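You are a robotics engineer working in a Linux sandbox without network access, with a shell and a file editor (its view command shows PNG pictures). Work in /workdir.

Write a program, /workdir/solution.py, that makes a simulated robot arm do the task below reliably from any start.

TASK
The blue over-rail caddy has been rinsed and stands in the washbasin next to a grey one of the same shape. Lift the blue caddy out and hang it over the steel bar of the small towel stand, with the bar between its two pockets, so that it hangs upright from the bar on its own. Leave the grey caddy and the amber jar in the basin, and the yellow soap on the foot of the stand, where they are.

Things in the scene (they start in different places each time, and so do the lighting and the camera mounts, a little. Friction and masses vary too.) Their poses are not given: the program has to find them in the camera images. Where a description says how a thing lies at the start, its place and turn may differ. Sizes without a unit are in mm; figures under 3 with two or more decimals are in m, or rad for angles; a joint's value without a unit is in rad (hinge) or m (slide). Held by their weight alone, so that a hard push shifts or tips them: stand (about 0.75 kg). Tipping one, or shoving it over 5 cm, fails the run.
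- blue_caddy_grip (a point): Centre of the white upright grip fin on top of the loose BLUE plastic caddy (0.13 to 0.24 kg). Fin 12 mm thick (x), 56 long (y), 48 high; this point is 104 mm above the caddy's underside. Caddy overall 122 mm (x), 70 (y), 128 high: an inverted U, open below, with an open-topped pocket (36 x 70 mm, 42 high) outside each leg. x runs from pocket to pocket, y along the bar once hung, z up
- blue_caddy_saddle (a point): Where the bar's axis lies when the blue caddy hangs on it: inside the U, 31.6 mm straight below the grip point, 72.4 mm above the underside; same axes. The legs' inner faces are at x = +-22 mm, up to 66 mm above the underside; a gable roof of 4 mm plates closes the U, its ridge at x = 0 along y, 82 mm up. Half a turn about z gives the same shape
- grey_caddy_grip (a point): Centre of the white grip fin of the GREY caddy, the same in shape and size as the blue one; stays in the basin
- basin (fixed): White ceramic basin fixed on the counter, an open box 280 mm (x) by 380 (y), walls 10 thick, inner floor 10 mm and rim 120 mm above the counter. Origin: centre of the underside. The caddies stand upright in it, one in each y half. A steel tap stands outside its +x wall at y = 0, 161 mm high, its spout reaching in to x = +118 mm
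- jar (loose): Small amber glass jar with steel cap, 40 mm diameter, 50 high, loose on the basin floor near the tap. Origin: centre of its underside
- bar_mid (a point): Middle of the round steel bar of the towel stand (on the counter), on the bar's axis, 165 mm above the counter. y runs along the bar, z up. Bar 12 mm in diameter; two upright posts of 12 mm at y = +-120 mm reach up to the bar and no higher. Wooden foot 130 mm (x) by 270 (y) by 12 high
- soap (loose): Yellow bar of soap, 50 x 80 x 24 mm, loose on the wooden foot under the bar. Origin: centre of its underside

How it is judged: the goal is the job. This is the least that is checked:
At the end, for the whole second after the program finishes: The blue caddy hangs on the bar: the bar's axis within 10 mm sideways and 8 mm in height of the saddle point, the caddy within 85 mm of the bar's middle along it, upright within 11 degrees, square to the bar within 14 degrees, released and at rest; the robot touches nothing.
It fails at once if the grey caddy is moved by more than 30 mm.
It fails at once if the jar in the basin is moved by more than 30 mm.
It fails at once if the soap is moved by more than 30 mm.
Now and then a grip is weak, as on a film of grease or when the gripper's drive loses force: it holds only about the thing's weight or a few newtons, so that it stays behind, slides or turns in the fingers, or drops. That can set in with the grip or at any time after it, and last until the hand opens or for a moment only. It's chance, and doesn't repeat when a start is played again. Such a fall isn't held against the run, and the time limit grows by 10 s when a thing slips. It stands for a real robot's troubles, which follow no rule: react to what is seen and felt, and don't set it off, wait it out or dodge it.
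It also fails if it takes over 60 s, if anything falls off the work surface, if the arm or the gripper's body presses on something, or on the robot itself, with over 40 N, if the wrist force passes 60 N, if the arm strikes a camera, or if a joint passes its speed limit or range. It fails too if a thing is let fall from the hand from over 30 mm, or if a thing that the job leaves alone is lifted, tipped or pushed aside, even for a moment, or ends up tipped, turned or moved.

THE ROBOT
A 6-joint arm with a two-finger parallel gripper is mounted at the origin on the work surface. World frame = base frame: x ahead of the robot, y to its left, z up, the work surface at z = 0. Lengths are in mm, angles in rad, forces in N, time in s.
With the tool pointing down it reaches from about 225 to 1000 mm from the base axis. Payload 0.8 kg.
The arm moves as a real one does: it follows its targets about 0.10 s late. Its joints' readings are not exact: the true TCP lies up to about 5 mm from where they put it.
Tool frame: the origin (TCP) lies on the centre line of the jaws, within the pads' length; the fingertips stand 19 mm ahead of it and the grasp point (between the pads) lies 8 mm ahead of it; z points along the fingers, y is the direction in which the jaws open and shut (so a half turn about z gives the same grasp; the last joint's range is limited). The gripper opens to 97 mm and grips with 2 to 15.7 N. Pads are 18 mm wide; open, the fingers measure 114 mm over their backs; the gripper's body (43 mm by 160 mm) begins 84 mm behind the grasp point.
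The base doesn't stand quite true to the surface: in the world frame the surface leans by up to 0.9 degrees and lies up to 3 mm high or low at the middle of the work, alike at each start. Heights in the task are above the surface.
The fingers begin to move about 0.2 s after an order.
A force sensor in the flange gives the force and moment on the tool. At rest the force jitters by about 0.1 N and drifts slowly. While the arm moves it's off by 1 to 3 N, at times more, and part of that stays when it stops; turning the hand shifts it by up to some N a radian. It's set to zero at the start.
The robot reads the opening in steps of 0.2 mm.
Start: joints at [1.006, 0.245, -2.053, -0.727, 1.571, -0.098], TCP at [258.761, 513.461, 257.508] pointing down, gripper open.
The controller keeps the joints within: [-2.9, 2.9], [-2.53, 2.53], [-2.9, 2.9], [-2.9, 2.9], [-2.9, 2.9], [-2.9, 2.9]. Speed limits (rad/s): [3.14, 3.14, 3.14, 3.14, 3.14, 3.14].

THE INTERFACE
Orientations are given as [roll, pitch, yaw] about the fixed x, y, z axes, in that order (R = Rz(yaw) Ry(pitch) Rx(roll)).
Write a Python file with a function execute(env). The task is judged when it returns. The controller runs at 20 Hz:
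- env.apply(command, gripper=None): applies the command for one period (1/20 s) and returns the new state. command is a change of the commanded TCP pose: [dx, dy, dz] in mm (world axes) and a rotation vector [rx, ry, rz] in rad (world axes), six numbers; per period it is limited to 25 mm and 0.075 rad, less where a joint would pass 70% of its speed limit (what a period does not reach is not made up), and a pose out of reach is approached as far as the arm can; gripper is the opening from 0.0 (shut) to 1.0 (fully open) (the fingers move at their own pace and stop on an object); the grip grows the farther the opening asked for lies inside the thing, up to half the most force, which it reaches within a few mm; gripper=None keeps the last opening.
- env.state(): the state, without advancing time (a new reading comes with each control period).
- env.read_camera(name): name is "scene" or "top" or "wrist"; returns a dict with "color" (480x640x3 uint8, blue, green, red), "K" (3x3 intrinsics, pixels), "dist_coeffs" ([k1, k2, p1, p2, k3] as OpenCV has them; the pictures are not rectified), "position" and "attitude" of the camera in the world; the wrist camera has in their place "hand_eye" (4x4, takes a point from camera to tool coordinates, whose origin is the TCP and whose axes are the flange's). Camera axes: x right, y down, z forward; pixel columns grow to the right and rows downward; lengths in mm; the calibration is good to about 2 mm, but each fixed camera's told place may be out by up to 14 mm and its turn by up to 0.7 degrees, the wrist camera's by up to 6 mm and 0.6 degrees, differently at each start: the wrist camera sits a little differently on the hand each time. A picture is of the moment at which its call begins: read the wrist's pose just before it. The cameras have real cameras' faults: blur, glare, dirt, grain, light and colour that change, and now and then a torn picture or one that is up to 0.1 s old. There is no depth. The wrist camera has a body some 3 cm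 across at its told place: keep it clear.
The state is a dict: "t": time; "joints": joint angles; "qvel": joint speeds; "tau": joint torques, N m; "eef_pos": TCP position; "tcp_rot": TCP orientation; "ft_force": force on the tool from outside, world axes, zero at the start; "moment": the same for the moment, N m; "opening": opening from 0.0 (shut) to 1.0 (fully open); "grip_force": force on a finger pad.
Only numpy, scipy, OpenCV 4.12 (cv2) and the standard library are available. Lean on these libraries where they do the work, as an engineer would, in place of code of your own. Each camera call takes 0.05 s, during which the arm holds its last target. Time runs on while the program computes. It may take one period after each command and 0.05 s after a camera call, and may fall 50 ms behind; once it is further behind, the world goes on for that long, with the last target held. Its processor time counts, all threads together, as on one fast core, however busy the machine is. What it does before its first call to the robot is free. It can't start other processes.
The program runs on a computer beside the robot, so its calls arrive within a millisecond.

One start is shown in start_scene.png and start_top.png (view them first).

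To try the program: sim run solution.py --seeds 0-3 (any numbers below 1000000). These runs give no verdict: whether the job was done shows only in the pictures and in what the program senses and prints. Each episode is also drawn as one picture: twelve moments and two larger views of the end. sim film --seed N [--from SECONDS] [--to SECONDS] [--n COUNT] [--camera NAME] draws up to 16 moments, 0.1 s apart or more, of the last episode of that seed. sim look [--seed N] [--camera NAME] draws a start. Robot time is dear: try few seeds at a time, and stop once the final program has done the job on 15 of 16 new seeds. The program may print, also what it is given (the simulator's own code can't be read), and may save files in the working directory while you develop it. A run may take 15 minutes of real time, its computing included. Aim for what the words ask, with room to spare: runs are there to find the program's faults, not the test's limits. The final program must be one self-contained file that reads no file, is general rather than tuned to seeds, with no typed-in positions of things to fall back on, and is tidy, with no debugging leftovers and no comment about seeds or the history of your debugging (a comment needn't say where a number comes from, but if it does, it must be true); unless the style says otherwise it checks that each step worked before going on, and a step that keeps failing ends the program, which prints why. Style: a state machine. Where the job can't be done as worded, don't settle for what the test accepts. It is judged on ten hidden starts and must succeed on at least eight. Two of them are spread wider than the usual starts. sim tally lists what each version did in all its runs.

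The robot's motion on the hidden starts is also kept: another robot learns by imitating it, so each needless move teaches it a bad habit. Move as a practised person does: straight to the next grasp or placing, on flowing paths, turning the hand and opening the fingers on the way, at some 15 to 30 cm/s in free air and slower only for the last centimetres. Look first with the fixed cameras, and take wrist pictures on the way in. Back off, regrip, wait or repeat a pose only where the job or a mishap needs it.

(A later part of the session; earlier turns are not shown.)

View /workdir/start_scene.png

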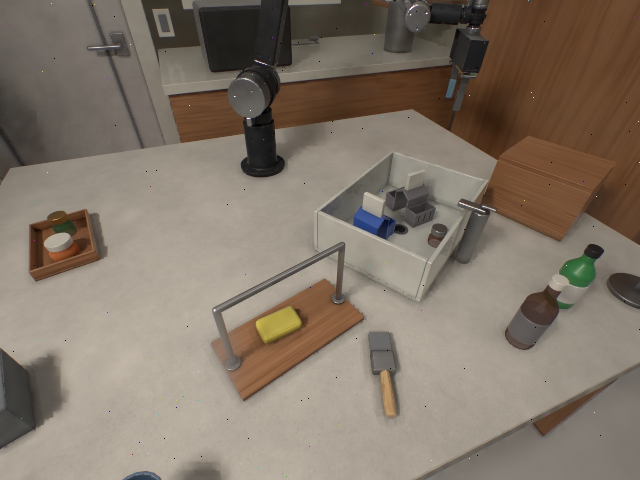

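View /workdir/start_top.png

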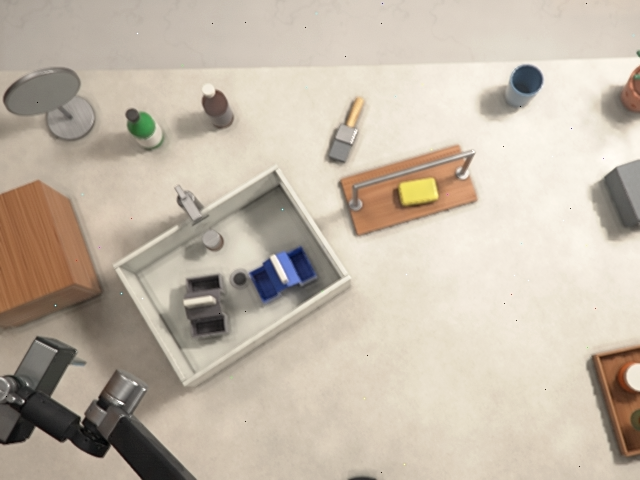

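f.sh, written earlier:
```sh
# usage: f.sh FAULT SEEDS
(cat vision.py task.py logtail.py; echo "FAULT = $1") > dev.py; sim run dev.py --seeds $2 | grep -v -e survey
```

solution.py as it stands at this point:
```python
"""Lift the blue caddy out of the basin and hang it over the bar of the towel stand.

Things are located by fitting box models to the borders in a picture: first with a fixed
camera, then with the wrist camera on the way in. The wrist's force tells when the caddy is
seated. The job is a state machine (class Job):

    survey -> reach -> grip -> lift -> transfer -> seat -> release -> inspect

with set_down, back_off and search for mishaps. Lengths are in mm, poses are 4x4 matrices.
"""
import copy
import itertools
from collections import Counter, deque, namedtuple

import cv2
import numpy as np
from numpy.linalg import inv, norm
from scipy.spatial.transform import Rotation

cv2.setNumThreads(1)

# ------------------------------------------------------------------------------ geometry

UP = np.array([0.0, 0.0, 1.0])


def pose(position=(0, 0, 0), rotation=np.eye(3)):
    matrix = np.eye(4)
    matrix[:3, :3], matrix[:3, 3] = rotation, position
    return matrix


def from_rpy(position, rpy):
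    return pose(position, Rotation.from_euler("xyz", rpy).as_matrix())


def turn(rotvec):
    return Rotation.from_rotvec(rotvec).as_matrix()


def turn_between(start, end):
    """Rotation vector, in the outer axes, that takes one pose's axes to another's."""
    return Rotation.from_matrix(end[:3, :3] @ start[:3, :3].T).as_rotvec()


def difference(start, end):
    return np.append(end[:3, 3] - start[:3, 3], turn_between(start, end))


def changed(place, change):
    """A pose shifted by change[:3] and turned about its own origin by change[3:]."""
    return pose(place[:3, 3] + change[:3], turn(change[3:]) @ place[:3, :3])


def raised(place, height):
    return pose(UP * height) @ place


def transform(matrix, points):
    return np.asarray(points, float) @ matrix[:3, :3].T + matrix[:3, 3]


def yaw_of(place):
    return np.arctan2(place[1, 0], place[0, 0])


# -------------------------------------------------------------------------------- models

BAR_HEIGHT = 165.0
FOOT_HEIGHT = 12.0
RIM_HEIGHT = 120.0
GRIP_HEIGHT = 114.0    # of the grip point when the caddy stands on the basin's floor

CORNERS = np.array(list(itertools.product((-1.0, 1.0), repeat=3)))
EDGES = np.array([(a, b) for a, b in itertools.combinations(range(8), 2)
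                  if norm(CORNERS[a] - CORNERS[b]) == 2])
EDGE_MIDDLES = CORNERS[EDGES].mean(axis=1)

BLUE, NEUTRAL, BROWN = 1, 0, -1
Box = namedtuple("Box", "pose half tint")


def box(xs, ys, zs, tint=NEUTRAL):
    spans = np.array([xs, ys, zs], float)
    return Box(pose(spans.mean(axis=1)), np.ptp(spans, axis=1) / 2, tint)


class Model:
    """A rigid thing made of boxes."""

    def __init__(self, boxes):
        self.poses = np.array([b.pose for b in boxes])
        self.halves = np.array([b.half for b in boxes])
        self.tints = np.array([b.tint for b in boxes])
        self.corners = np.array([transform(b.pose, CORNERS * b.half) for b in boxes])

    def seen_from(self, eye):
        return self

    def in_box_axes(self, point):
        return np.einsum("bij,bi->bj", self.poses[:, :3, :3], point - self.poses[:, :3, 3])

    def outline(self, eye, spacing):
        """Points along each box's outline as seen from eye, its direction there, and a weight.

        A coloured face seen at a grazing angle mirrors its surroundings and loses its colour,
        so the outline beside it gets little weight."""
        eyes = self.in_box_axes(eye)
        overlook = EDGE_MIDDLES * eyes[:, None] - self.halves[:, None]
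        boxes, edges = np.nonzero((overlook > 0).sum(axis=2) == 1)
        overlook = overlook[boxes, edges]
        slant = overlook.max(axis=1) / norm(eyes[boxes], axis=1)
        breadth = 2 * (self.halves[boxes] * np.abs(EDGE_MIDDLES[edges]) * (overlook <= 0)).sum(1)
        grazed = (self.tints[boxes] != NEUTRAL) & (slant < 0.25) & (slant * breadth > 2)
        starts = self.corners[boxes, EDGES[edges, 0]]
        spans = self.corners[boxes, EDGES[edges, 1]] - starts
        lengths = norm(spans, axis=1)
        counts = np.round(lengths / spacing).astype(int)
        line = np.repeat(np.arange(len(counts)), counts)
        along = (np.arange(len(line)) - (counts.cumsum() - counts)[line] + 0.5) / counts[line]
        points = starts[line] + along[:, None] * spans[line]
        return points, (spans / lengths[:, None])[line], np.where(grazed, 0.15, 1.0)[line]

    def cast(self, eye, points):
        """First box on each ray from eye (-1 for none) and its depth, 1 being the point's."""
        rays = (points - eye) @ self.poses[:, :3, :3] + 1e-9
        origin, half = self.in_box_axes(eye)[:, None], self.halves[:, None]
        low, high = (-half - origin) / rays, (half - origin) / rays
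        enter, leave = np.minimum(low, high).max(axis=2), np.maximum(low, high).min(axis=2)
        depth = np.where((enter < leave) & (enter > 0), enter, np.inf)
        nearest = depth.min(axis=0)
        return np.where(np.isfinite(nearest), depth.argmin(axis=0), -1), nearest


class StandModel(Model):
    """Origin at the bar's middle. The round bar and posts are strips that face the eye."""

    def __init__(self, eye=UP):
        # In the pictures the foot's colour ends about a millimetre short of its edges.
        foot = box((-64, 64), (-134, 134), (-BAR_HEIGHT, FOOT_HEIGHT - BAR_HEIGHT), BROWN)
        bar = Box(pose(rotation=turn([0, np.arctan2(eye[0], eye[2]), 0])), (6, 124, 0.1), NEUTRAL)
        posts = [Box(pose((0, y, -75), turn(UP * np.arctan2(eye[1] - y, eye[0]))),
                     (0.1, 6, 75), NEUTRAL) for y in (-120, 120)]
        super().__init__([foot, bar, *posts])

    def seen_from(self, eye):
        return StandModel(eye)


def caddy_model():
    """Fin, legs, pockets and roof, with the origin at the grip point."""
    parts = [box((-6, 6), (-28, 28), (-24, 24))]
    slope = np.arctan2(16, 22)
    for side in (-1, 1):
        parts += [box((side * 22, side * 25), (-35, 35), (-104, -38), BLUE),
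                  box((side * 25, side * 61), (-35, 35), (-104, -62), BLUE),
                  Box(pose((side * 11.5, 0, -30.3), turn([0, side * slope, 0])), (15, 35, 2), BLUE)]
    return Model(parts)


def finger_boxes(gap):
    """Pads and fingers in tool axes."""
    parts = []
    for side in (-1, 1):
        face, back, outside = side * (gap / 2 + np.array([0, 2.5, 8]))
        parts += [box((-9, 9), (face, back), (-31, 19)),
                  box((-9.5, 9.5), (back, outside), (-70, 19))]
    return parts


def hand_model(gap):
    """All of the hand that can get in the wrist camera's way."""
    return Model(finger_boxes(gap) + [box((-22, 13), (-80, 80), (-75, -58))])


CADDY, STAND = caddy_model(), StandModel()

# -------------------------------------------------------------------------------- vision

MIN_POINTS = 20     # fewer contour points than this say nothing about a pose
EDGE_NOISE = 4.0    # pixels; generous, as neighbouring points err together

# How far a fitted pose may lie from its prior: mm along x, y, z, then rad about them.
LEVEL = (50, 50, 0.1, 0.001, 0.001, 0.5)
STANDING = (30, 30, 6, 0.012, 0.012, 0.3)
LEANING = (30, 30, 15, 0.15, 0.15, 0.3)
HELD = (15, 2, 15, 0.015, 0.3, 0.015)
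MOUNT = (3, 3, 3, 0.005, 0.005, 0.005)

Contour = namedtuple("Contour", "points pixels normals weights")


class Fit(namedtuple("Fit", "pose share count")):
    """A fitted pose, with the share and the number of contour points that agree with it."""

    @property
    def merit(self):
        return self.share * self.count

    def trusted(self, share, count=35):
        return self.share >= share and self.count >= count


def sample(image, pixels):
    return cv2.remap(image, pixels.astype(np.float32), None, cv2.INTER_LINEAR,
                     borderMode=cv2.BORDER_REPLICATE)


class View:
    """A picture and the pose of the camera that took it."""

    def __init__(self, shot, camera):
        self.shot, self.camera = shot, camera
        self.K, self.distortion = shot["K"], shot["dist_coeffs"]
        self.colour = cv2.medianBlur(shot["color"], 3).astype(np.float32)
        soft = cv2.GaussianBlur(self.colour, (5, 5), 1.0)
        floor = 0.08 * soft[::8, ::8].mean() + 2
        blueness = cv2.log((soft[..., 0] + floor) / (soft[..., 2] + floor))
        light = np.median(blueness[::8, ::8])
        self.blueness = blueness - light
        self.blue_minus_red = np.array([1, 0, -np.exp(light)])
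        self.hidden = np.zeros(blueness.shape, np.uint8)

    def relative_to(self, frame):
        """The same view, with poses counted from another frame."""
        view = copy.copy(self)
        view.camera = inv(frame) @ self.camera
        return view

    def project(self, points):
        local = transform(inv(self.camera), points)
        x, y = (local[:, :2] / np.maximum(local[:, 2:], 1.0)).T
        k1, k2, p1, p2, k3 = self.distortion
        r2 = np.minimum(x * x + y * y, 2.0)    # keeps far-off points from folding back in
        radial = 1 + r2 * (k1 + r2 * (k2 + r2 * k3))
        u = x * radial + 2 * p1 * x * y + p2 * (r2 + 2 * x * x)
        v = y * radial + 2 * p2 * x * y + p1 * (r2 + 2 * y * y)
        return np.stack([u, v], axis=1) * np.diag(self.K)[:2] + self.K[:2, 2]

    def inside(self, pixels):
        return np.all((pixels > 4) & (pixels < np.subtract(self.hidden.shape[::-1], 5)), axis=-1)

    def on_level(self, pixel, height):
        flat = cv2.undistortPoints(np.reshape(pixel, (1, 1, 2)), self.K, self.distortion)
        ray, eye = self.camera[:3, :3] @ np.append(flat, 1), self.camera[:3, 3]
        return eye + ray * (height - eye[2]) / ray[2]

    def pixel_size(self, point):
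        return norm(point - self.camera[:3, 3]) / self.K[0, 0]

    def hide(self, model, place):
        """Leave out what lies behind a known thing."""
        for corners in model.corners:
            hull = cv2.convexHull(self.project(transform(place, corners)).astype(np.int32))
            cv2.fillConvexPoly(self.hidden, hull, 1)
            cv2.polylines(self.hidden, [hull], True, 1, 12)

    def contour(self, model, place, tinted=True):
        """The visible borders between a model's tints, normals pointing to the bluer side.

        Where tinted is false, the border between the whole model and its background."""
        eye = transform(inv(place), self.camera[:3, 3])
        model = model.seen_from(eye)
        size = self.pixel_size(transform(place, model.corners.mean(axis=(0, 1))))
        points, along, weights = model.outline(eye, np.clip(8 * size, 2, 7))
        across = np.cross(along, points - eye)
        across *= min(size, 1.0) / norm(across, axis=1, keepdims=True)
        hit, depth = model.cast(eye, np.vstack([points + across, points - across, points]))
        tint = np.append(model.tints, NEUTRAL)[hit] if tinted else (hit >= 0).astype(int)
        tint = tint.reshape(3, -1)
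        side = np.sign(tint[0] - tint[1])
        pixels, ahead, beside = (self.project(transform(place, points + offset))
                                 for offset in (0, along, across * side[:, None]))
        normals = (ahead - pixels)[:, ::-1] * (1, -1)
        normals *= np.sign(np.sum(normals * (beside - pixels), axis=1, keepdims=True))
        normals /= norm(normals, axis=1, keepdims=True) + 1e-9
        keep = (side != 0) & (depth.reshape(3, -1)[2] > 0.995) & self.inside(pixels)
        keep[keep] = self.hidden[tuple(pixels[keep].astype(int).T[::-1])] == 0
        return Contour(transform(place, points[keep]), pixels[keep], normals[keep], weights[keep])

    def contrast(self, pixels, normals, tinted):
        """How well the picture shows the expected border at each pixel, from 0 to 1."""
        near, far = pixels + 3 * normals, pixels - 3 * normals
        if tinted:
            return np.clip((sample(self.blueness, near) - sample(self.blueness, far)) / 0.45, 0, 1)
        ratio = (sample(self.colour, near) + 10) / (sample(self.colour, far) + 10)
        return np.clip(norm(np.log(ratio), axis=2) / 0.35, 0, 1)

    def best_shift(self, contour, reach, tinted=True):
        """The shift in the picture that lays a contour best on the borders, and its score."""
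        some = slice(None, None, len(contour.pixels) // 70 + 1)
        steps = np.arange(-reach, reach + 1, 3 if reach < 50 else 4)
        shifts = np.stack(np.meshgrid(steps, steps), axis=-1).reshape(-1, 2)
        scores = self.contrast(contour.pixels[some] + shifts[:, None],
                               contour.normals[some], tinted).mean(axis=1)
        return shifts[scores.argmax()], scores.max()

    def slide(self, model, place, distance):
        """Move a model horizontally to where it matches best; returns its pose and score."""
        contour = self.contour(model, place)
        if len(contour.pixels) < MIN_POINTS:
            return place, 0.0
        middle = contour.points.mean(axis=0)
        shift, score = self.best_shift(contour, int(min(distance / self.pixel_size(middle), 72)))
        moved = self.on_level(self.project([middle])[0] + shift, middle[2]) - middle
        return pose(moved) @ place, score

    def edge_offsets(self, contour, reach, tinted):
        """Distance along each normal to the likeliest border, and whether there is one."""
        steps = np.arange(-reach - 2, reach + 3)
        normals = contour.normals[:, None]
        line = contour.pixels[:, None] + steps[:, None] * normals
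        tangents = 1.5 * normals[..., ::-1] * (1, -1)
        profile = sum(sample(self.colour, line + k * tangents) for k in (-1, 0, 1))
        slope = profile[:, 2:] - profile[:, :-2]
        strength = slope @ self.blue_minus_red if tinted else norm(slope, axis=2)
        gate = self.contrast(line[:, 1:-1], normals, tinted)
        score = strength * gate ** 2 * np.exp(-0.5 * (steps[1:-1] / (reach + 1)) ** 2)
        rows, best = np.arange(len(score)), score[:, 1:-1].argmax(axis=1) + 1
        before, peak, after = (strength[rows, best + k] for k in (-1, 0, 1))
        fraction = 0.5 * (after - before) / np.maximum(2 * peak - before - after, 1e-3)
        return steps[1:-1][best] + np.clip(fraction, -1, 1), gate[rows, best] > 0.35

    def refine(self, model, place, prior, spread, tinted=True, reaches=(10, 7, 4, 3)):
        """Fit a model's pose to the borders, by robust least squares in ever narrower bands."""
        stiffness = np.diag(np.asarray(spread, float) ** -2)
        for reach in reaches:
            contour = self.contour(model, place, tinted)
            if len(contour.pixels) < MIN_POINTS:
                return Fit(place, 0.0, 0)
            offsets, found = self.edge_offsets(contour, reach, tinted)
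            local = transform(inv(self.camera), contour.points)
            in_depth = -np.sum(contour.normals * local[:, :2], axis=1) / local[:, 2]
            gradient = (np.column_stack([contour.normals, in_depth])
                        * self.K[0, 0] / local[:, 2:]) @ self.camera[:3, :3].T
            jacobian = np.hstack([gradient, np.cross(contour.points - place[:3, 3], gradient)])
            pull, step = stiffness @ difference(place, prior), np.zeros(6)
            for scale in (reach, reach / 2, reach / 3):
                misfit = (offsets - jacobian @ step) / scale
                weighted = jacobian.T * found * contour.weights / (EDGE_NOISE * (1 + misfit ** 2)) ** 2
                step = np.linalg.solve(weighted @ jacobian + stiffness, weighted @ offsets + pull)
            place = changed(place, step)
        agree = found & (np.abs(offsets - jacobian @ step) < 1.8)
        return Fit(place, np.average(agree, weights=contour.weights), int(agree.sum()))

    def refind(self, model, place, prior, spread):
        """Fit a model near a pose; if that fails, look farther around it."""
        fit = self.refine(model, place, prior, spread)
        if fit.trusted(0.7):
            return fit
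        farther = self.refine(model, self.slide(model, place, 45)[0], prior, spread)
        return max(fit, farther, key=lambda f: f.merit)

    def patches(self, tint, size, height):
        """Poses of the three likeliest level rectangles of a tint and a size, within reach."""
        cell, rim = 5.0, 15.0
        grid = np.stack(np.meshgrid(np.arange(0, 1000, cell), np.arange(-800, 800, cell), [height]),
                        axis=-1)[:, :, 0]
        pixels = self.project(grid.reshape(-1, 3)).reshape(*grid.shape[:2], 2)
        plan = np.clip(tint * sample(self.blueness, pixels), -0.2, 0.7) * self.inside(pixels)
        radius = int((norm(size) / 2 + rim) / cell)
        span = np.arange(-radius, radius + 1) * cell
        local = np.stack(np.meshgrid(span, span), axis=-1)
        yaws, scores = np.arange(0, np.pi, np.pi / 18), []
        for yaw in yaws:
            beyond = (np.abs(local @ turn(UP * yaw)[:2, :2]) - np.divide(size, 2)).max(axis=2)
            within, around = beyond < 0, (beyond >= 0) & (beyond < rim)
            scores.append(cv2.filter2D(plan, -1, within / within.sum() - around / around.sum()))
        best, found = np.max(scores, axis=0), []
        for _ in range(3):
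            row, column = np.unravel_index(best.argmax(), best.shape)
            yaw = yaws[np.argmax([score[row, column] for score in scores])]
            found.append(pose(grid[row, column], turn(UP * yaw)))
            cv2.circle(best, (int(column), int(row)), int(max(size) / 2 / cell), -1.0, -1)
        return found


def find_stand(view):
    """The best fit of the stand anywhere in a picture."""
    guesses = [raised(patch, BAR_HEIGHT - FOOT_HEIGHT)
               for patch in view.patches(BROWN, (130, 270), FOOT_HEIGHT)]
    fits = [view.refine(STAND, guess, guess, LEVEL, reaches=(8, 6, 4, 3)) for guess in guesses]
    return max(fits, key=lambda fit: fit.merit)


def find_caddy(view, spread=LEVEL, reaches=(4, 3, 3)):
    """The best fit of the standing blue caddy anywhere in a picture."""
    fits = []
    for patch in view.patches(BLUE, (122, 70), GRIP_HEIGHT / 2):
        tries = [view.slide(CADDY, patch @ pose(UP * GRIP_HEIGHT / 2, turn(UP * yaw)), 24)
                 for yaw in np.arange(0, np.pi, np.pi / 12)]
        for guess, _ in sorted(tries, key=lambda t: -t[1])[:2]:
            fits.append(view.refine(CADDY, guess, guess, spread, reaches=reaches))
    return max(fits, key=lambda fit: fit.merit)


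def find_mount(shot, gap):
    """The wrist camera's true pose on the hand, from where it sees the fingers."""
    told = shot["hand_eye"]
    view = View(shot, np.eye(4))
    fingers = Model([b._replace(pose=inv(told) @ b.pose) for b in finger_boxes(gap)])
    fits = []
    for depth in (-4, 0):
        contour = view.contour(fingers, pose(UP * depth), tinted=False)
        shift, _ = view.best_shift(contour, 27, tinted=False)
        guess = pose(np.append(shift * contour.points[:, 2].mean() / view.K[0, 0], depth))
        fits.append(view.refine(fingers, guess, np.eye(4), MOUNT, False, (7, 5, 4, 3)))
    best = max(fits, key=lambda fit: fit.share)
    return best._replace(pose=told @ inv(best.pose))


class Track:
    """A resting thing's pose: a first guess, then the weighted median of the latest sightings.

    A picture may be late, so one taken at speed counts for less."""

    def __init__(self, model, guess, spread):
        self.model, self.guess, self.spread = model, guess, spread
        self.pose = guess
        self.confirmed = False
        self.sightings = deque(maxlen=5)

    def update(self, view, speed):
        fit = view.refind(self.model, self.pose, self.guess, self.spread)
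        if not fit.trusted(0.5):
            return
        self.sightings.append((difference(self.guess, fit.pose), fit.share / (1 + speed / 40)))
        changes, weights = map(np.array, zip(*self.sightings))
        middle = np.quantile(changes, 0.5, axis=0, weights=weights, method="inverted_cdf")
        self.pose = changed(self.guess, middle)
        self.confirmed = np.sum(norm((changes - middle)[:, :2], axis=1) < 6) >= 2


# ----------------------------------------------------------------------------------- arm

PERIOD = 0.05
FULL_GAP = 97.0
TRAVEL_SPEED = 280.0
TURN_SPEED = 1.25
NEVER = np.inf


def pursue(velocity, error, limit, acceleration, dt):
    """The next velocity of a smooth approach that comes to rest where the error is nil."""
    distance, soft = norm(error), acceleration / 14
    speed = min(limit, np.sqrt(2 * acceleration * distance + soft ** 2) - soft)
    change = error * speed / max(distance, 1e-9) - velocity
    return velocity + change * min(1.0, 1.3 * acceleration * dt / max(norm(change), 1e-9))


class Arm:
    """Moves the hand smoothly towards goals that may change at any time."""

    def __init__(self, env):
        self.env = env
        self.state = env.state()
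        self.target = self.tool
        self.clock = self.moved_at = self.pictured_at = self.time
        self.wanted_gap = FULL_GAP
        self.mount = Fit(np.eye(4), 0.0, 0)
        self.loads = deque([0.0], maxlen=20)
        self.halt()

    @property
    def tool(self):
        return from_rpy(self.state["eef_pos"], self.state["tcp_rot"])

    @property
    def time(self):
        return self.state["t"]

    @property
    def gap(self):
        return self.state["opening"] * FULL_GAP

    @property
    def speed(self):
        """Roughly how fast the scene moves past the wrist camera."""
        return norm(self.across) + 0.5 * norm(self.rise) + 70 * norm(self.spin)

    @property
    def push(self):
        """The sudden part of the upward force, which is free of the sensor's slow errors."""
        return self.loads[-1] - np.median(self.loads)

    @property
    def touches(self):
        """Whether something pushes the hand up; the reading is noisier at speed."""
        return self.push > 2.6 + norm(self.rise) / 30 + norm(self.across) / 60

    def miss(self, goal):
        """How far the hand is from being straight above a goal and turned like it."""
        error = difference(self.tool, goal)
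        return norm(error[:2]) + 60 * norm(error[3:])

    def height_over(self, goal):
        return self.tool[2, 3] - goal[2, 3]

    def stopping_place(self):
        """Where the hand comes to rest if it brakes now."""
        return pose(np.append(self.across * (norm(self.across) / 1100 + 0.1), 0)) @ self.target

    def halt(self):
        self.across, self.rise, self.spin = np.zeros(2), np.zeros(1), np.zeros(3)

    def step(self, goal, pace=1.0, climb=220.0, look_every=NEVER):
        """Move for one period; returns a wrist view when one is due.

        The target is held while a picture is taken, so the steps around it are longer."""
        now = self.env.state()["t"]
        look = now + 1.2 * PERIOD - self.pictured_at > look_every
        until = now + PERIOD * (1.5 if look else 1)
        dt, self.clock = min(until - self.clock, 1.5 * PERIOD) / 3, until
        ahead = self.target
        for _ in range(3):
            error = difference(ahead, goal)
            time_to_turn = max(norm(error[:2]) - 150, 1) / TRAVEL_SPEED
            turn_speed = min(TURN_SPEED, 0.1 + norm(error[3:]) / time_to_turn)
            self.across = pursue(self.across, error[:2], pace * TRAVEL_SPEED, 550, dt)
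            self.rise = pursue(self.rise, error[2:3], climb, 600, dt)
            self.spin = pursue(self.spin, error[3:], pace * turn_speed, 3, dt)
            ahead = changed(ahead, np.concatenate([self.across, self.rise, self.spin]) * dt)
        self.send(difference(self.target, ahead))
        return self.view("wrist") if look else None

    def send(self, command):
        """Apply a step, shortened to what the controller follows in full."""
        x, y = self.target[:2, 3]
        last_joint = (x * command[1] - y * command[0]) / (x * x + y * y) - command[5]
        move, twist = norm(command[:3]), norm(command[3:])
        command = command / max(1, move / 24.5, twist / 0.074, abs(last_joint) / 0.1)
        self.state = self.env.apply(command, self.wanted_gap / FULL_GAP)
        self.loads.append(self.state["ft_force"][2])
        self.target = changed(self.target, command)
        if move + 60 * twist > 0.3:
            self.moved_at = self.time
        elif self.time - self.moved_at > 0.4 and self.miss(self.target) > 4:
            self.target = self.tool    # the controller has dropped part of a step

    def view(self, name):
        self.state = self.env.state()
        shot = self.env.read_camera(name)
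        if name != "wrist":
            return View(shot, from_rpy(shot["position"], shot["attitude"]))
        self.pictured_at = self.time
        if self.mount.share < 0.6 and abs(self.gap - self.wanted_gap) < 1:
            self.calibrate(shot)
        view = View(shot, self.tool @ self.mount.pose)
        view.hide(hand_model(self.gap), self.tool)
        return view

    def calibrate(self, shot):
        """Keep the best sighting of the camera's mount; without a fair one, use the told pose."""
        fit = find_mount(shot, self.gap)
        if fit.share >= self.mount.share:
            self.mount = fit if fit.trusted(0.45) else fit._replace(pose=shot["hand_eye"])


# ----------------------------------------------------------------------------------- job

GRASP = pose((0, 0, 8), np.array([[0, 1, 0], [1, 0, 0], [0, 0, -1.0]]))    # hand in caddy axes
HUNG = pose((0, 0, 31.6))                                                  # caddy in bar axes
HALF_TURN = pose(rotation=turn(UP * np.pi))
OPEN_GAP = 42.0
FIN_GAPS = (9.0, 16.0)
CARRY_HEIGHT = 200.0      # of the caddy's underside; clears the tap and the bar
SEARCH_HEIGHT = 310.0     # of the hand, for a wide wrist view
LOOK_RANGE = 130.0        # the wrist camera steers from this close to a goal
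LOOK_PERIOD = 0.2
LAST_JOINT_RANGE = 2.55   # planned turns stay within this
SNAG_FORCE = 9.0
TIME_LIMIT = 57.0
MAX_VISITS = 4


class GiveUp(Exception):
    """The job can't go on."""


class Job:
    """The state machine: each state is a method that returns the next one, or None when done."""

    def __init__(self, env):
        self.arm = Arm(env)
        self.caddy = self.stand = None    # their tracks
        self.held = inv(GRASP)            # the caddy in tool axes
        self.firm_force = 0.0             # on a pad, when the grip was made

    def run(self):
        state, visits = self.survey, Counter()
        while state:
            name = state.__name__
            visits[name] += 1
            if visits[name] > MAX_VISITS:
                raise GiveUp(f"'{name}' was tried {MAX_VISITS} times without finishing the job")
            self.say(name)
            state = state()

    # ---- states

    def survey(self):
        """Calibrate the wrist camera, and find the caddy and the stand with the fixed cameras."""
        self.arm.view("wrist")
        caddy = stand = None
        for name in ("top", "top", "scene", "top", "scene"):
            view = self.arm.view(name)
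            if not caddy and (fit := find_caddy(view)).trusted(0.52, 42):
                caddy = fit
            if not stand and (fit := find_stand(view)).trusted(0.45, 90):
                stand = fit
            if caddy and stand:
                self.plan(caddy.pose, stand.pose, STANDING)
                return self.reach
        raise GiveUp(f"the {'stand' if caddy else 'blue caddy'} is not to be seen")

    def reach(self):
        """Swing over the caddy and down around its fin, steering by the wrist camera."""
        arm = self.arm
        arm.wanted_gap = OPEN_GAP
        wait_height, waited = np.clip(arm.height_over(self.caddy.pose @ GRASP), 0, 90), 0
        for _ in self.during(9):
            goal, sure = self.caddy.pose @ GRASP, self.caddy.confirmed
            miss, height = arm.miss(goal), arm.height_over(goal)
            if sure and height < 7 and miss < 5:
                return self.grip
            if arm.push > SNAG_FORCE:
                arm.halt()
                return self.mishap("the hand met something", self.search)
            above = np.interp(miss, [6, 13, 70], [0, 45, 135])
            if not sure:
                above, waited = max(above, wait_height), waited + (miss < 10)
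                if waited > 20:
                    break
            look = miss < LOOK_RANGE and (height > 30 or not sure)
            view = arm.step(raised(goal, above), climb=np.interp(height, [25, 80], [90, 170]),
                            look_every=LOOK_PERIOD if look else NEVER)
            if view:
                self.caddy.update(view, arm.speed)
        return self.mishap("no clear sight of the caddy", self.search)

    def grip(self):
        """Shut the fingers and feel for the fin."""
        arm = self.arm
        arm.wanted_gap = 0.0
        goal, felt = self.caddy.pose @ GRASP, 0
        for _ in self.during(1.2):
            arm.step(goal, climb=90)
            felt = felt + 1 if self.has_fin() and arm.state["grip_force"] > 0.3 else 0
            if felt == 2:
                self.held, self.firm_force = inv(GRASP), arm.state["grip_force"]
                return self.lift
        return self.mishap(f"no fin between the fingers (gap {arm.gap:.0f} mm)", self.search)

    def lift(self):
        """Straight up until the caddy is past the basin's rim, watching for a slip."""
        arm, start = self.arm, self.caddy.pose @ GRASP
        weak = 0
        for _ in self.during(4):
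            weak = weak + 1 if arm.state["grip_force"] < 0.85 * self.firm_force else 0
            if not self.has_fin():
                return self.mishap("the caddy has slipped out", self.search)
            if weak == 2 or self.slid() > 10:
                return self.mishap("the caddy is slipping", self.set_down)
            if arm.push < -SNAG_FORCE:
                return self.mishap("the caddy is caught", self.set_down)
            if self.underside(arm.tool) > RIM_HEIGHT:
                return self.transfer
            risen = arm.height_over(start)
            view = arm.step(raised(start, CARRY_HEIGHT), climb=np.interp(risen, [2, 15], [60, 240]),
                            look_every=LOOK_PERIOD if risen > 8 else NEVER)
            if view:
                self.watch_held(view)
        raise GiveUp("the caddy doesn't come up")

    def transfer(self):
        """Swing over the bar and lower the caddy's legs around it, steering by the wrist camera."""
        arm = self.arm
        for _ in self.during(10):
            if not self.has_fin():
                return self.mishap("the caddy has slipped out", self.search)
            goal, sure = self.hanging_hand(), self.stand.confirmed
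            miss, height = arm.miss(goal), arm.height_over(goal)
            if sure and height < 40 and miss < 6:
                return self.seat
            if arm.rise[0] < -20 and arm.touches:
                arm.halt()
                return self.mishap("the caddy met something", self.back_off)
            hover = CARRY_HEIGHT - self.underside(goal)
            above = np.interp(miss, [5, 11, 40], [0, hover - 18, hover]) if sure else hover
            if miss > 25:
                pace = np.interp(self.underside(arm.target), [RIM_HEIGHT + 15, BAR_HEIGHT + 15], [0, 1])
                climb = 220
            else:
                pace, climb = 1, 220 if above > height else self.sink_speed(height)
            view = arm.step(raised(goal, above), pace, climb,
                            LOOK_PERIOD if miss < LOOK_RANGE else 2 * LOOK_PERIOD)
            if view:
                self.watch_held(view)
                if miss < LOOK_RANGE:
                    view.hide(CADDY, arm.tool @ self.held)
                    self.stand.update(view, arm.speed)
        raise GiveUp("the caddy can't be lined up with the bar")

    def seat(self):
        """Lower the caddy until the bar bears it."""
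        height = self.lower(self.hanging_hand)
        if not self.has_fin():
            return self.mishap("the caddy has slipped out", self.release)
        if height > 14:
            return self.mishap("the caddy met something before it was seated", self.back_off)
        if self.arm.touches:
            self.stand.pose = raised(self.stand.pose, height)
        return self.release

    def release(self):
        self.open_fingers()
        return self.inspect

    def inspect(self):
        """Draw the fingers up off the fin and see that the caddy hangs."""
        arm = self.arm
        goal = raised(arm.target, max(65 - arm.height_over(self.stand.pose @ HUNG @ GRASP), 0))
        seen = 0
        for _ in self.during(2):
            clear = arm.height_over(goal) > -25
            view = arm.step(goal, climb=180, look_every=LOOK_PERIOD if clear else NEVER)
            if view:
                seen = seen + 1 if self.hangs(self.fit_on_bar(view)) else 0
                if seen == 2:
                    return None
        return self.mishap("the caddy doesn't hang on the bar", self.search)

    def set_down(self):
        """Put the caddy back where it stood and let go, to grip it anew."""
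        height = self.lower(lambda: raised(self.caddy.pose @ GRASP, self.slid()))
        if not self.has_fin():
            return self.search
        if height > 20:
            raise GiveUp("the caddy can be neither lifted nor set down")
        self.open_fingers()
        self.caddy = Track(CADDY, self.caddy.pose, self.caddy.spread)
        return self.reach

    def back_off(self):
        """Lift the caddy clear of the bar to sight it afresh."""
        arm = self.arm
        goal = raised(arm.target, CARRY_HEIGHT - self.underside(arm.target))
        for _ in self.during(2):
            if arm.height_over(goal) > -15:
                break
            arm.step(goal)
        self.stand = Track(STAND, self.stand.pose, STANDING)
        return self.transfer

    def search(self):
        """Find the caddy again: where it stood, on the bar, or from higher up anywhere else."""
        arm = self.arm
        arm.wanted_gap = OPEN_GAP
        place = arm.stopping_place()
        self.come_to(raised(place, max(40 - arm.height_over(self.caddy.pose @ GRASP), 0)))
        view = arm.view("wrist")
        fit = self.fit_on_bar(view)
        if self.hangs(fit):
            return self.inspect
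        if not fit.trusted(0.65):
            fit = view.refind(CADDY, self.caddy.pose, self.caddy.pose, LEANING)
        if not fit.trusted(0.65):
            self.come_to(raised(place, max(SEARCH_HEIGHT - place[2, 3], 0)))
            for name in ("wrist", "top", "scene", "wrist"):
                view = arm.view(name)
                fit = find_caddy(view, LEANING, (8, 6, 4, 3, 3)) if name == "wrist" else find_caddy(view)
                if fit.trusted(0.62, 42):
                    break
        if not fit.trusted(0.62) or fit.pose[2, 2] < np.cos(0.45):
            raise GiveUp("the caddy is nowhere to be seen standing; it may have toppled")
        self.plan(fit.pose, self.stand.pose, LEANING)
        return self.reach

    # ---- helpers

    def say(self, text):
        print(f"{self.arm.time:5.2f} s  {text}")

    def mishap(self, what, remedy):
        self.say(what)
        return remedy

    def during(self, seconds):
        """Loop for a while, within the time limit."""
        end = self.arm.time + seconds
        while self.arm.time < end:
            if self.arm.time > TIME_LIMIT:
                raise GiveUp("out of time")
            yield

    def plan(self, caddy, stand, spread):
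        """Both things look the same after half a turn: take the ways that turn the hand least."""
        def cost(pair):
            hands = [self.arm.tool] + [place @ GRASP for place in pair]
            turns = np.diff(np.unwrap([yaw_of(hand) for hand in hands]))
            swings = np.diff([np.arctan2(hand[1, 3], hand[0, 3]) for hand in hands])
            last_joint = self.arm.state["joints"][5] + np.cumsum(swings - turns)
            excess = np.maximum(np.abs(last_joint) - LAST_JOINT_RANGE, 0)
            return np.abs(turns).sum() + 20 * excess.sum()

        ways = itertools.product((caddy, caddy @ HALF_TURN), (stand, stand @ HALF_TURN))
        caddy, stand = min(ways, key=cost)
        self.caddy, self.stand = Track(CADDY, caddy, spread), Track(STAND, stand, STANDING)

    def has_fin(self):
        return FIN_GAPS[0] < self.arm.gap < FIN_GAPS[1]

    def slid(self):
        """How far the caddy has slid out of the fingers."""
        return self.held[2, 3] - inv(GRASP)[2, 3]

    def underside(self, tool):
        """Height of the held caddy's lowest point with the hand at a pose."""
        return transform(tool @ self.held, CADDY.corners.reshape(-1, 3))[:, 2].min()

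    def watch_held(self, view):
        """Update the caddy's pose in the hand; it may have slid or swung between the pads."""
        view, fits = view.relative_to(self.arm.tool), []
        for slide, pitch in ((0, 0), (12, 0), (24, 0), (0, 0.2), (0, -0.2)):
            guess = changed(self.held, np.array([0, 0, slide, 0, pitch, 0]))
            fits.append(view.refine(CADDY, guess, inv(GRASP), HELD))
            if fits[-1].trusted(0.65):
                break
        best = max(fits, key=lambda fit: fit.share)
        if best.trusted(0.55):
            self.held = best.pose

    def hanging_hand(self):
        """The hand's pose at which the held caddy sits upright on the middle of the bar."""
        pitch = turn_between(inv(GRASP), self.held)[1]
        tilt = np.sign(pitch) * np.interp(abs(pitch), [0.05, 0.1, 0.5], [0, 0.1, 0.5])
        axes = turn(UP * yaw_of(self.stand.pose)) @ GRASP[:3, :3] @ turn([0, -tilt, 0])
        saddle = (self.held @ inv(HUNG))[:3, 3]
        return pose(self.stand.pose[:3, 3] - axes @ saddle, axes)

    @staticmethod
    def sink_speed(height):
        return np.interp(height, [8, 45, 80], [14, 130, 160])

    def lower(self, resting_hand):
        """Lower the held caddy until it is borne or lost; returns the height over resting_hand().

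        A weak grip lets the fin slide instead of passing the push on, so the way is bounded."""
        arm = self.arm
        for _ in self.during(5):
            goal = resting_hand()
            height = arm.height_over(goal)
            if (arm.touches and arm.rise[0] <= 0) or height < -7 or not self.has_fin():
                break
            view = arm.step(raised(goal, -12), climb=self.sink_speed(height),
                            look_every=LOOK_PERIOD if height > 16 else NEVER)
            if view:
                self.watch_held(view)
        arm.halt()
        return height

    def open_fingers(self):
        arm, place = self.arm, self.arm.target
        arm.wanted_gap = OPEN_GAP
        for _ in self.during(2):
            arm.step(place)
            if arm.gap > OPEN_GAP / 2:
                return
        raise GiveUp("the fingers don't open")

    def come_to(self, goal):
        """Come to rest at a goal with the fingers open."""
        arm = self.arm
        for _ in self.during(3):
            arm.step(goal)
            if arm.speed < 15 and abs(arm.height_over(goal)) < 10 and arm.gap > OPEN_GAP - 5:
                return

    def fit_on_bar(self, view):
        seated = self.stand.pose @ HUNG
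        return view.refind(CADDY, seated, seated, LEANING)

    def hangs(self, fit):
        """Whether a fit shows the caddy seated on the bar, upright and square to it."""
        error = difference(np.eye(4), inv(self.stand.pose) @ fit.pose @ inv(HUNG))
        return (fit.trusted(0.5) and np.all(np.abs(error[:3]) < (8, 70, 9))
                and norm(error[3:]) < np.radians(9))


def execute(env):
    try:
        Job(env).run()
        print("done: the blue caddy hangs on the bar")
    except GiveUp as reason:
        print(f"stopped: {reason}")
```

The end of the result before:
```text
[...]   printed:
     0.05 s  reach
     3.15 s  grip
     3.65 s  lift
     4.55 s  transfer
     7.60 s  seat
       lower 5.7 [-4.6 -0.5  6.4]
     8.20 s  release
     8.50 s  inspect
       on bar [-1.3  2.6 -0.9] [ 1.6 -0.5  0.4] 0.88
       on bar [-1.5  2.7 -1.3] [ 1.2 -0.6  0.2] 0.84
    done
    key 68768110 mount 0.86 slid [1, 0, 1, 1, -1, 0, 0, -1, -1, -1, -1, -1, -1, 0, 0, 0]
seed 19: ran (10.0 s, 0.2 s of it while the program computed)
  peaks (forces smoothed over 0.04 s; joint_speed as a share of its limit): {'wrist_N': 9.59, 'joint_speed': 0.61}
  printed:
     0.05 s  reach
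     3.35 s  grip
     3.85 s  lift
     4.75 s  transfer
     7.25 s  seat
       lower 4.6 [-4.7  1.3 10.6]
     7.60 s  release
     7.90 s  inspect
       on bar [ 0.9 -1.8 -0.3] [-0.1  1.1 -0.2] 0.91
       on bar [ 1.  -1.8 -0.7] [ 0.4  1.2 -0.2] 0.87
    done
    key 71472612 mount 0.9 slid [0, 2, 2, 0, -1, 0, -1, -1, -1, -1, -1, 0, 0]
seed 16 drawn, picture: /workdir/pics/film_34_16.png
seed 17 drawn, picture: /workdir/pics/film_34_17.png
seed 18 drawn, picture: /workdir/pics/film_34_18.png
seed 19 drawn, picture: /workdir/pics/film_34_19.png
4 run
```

```bash
cd /workdir; python3 - <<'E'
s=open('solution.py').read()
def r(a,b):
    global s
    assert s.count(a)==1,a
    s=s.replace(a,b)
r("""                weighted = jacobian.T * found * contour.weights / (EDGE_NOISE * (1 + misfit ** 2)) ** 2
""","""                noise = EDGE_NOISE * (1 + misfit ** 2)
                weighted = jacobian.T * found * contour.weights / noise ** 2
""")
r("""            if miss > 25:
                pace = np.interp(self.underside(arm.target), [RIM_HEIGHT + 15, BAR_HEIGHT + 15], [0, 1])
                climb = 220
""","""            if miss > 25:
                clearance = self.underside(arm.target) - RIM_HEIGHT
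                pace, climb = np.interp(clearance, [15, 60], [0, 1]), 220
""")
r("""                view = arm.view(name)
                fit = find_caddy(view, LEANING, (8, 6, 4, 3, 3)) if name == "wrist" else find_caddy(view)
""","""                fit = find_caddy(arm.view(name), may_lean=name == "wrist")
""")
r('''def find_caddy(view, spread=LEVEL, reaches=(4, 3, 3)):
    """The best fit of the standing blue caddy anywhere in a picture."""
''','''def find_caddy(view, may_lean=False):
    """The best fit of the standing blue caddy anywhere in a picture."""
    spread, reaches = (LEANING, (8, 6, 4, 3, 3)) if may_lean else (LEVEL, (4, 3, 3))
''')
r("[8, 45, 80], [14, 130, 160]","[7, 40, 80], [9, 130, 160]")
r("""    def open_fingers(self):
        arm, place = self.arm, self.arm.target
""","""    def open_fingers(self):
        \"\"\"Let go, easing off the push with which the caddy was put down.\"\"\"
        arm, place = self.arm, raised(self.arm.target, 1.5)
""")
r("2.6 + norm(self.rise) / 30","2.4 + norm(self.rise) / 30")
open('solution.py','w').write(s)
E
bash f.sh "(0,0.45,12.4)" 16; bash f.sh "(0.3,0.35,12.1)" 17; bash f.sh "(1.5,1.55,12.15)" 18; bash f.sh "(3.0,3.3,13)" 19;  bash f.sh "(0.85,1.1,13)" 10
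```

```text
seed 16: ran (11.93 s, 0.18 s of it while the program computed)
  peaks (forces smoothed over 0.04 s; joint_speed as a share of its limit): {'wrist_N': 12.63, 'joint_speed': 0.27}
  printed:
     0.05 s  reach
     2.98 s  grip
     3.48 s  lift
     3.78 s  the caddy is slipping
     3.78 s  set_down
       lower 1.4 [-2.5 -1.2  9.3]
     4.48 s  reach
     5.13 s  grip
     5.63 s  lift
     6.53 s  transfer
     9.23 s  seat
       lower 4.0 [-4.6 -1.6 11.7]
     9.53 s  release
     9.83 s  inspect
       on bar [-0.8  4.5  0.1] [ 1.1 -1.5  0.1] 0.87
       on bar [-0.8  4.6  0.3] [ 1.1 -1.4  0.1] 0.89
    done
    key 97270998 mount 0.84 slid [17, 1, 1, 0, 1, 1, 0, 0, 0, 0, 0, 0, 0, 0, 0]
seed 16 drawn, picture: /workdir/pics/film_35_16.png
1 run
seed 17: ran (13.24 s, 0.19 s of it while the program computed)
  peaks (forces smoothed over 0.04 s; joint_speed as a share of its limit): {'wrist_N': 14.59, 'joint_speed': 0.61}
  printed:
     0.05 s  reach
     3.89 s  grip
     4.39 s  lift
     4.79 s  the caddy is slipping
     4.79 s  set_down
       lower 1.7 [-2.3  2.3 15.8]
     5.94 s  reach
     6.49 s  grip
     6.99 s  lift
     7.89 s  transfer
    10.29 s  seat
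       lower -0.6 [-2.7 -0.6  5.8]
    10.84 s  release
    11.14 s  inspect
       on bar [-0.5 -0.4 -0.5] [-0.4 -1.2  0.4] 0.84
       on bar [-0.8 -0.3 -1. ] [-1.3 -1.2 -0.4] 0.86
    done
    key 71324566 mount 0.77 slid [12, 13, 12, 12, 1, 2, 2, 3, 2, 2, 1, 3, 3, 2, 3, 3, 3]
seed 17 drawn, picture: /workdir/pics/film_36_17.png
1 run
seed 18: ran (10.17 s, 0.17 s of it while the program computed)
  peaks (forces smoothed over 0.04 s; joint_speed as a share of its limit): {'wrist_N': 8.98, 'joint_speed': 0.24}
  printed:
     0.05 s  reach
     3.12 s  grip
     3.62 s  lift
     4.52 s  transfer
     7.52 s  seat
       lower 5.9 [-4.3 -0.8  6.1]
     7.77 s  release
     8.07 s  inspect
       on bar [-2.   3.3 -1.4] [ 1.6 -0.4  0.2] 0.83
       on bar [-2.1  4.  -0.7] [ 1.4 -0.5  0.5] 0.82
    done
    key 68768110 mount 0.86 slid [1, 1, 1, 1, 0, 0, 0, 0, 1, -1, -1, -1, 0, -1, 0]
seed 18 drawn, picture: /workdir/pics/film_37_18.png
1 run
seed 19: ran (9.52 s, 0.17 s of it while the program computed)
  peaks (forces smoothed over 0.04 s; joint_speed as a share of its limit): {'wrist_N': 9.93, 'joint_speed': 0.61}
  printed:
     0.05 s  reach
     3.33 s  grip
     3.83 s  lift
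     4.72 s  transfer
     7.08 s  seat
       lower -7.6 [ 0.2 -0.7 -0.3]
     7.28 s  release
     7.58 s  inspect
       on bar [-0.5 -1.1  4.9] [ 0.4  2.7 -0.4] 0.88
       on bar [-0.6 -0.7  5. ] [ 0.   2.5 -0.4] 0.92
    done
    key 71472612 mount 0.9 slid [0, 2, 1, 0, -1, 0, -1, 0, 0, -1, -1, 40]
seed 19 drawn, picture: /workdir/pics/film_38_19.png
1 run
seed 10: ran (18.22 s, 0.33 s of it while the program computed)
  peaks (forces smoothed over 0.04 s; joint_speed as a share of its limit): {'wrist_N': 3.64, 'joint_speed': 0.42}
  printed:
     0.05 s  reach
     4.57 s  grip
     5.07 s  lift
     5.97 s  transfer
     6.42 s  the caddy has slipped out
     6.42 s  search
       on bar [0. 0. 0.] [-0.  0.  0.] 0.0
     7.41 s  reach
    10.88 s  grip
    11.38 s  lift
    12.28 s  transfer
    15.47 s  seat
       lower 2.2 [-0.9 -0.6  3.1]
    15.82 s  release
    16.12 s  inspect
       on bar [ 0.3  1.3 -1.1] [ 0.7 -1.4  0.2] 0.88
       on bar [ 0.1  1.5 -0.8] [ 0.9 -1.5  0. ] 0.85
    done
    key 108763448 mount 0.85 slid [-1, -1, -1, -1, 0, -1, -1, -1, -1, -1, -1, -1, -1, -1, -1, -1, -1, -1, -1]
seed 10 drawn, picture: /workdir/pics/film_39_10.png
1 run
```

```bash
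cd /workdir; python3 - <<'E'
s=open('solution.py').read()
def r(a,b):
    global s
    assert s.count(a)==1,a
    s=s.replace(a,b)
r("""    @staticmethod
    def sink_speed(height):
        return np.interp(height, [7, 40, 80], [9, 130, 160])
""","""    def sink_speed(self, goal):
        \"\"\"Brisk at first and creeping at the end; set by the target, which leads the hand.\"\"\"
        return np.interp(self.arm.target[2, 3] - goal[2, 3], [4, 34, 70], [10, 130, 170])
""")
r("else self.sink_speed(height)","else self.sink_speed(goal)")
r("climb=self.sink_speed(height)","climb=self.sink_speed(goal)")
open('solution.py','w').write(s)
import pickle,numpy as np
np.set_printoptions(precision=2,suppress=True,linewidth=200)
L=pickle.load(open('data/run_108763448.pkl','rb'))
for s,c,g in L['steps'][::5]:
    if 5.5<s['t']<15: print('%.2f'%s['t'],s['eef_pos'].round(),s['tcp_rot'],s['joints'][5].round(2))
E
bash f.sh "(1.5,1.6,12.1)" 16;bash f.sh "(1.5,1.55,12.3)" 18
```

```text
5.67 [ 534. -308.  169.] [-3.13 -0.01  1.79] -2.41
6.02 [ 536. -309.  253.] [-3.14 -0.01  1.79] -2.41
6.27 [ 534. -297.  299.] [-3.14 -0.    1.84] -2.44
6.57 [ 532. -224.  313.] [3.14 0.   1.93] -2.42
6.82 [ 528. -170.  313.] [-3.14 -0.    1.92] -2.34
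7.07 [ 527. -144.  311.] [-3.14 -0.    1.92] -2.29
7.62 [ 526. -138.  311.] [ 3.14 -0.    1.92] -2.28
7.88 [ 521. -164.  286.] [3.13 0.   1.76] -2.16
8.12 [ 506. -226.  262.] [-3.14 -0.    1.45] -1.97
8.38 [ 495. -287.  258.] [ 3.14 -0.    1.14] -1.76
8.62 [ 489. -321.  258.] [ 3.14 -0.    0.82] -1.5
8.97 [ 491. -337.  262.] [ 3.14 -0.    0.45] -1.14
9.28 [ 492. -340.  262.] [ 3.14 -0.01  0.12] -0.82
9.62 [ 495. -343.  260.] [ 3.13 -0.02 -0.24] -0.46
9.97 [ 495. -344.  228.] [ 3.13 -0.02 -0.61] -0.09
10.28 [ 496. -344.  196.] [ 3.14 -0.02 -0.87] 0.17
10.62 [ 495. -343.  151.] [-3.14 -0.04 -0.97] 0.27
10.88 [ 494. -344.  131.] [-3.14 -0.04 -0.97] 0.28
11.12 [ 494. -344.  128.] [ 3.14 -0.04 -0.97] 0.28
11.38 [ 494. -344.  127.] [ 3.14 -0.04 -0.98] 0.28
11.62 [ 491. -343.  128.] [ 3.14 -0.03 -0.98] 0.28
11.93 [ 490. -342.  160.] [ 3.14 -0.03 -0.98] 0.28
12.28 [ 492. -344.  245.] [ 3.14 -0.04 -0.98] 0.28
12.53 [ 489. -337.  293.] [ 3.14 -0.02 -0.98] 0.29
12.82 [ 494. -273.  313.] [ 3.14 -0.01 -0.98] 0.37
13.12 [ 495. -189.  313.] [ 3.14 -0.   -0.98] 0.51
13.38 [ 496. -117.  313.] [ 3.14 -0.   -0.98] 0.63
13.68 [498. -33. 313.] [ 3.14 -0.   -0.98] 0.8
13.97 [496.  50. 313.] [ 3.14 -0.   -0.98] 0.96
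14.28 [497. 134. 314.] [-3.14 -0.   -0.97] 1.13
14.57 [500. 205. 315.] [-3.14 -0.   -0.97] 1.25
14.93 [507. 240. 305.] [-3.14 -0.   -0.95] 1.3
seed 16: ran (12.55 s, 0.15 s of it while the program computed)
  peaks (forces smoothed over 0.04 s; joint_speed as a share of its limit): {'wrist_N': 3.92, 'joint_speed': 0.27}
  printed:
     0.05 s  reach
     2.75 s  grip
     3.25 s  lift
     3.65 s  the caddy is slipping
     3.65 s  set_down
       lower 1.8 [ 0.  -0.3  2.7]
     3.85 s  search
       on bar [-0. -0. -0.] [-0.  0. -0.] 0.0
     4.40 s  reach
     5.40 s  grip
     5.90 s  lift
     6.80 s  transfer
     9.50 s  seat
       lower 4.5 [-1.8  0.3  3.4]
    10.15 s  release
    10.45 s  inspect
       on bar [-0.3  1.9 -0.5] [ 0.8 -1.3 -0.1] 0.88
       on bar [-0.3  2.  -0.5] [ 1.3 -1.3 -0.1] 0.87
    done
    key 97270998 mount 0.84 slid [13, 38, 2, 2, 1, 1, 1, 1, 1, 1, 1, 1, 1, 1, 1, 1]
seed 16 drawn, picture: /workdir/pics/film_40_16.png
1 run
seed 18: ran (10.42 s, 0.17 s of it while the program computed)
  peaks (forces smoothed over 0.04 s; joint_speed as a share of its limit): {'wrist_N': 4.0, 'joint_speed': 0.24}
  printed:
     0.05 s  reach
     3.12 s  grip
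     3.62 s  lift
     4.52 s  transfer
     7.52 s  seat
       lower 5.5 [-3.4  0.3  4.8]
     8.02 s  release
     8.32 s  inspect
       on bar [-0.   1.1 -0.5] [ 1.1 -1.9  0.3] 0.87
       on bar [-0.2  1.4 -0. ] [ 1.6 -1.9  0.2] 0.83
    done
    key 68768110 mount 0.86 slid [1, 1, 1, 1, 0, 0, 0, 0, 1, -1, -1, -1, -1, -1, 0]
seed 18 drawn, picture: /workdir/pics/film_41_18.png
1 run
```

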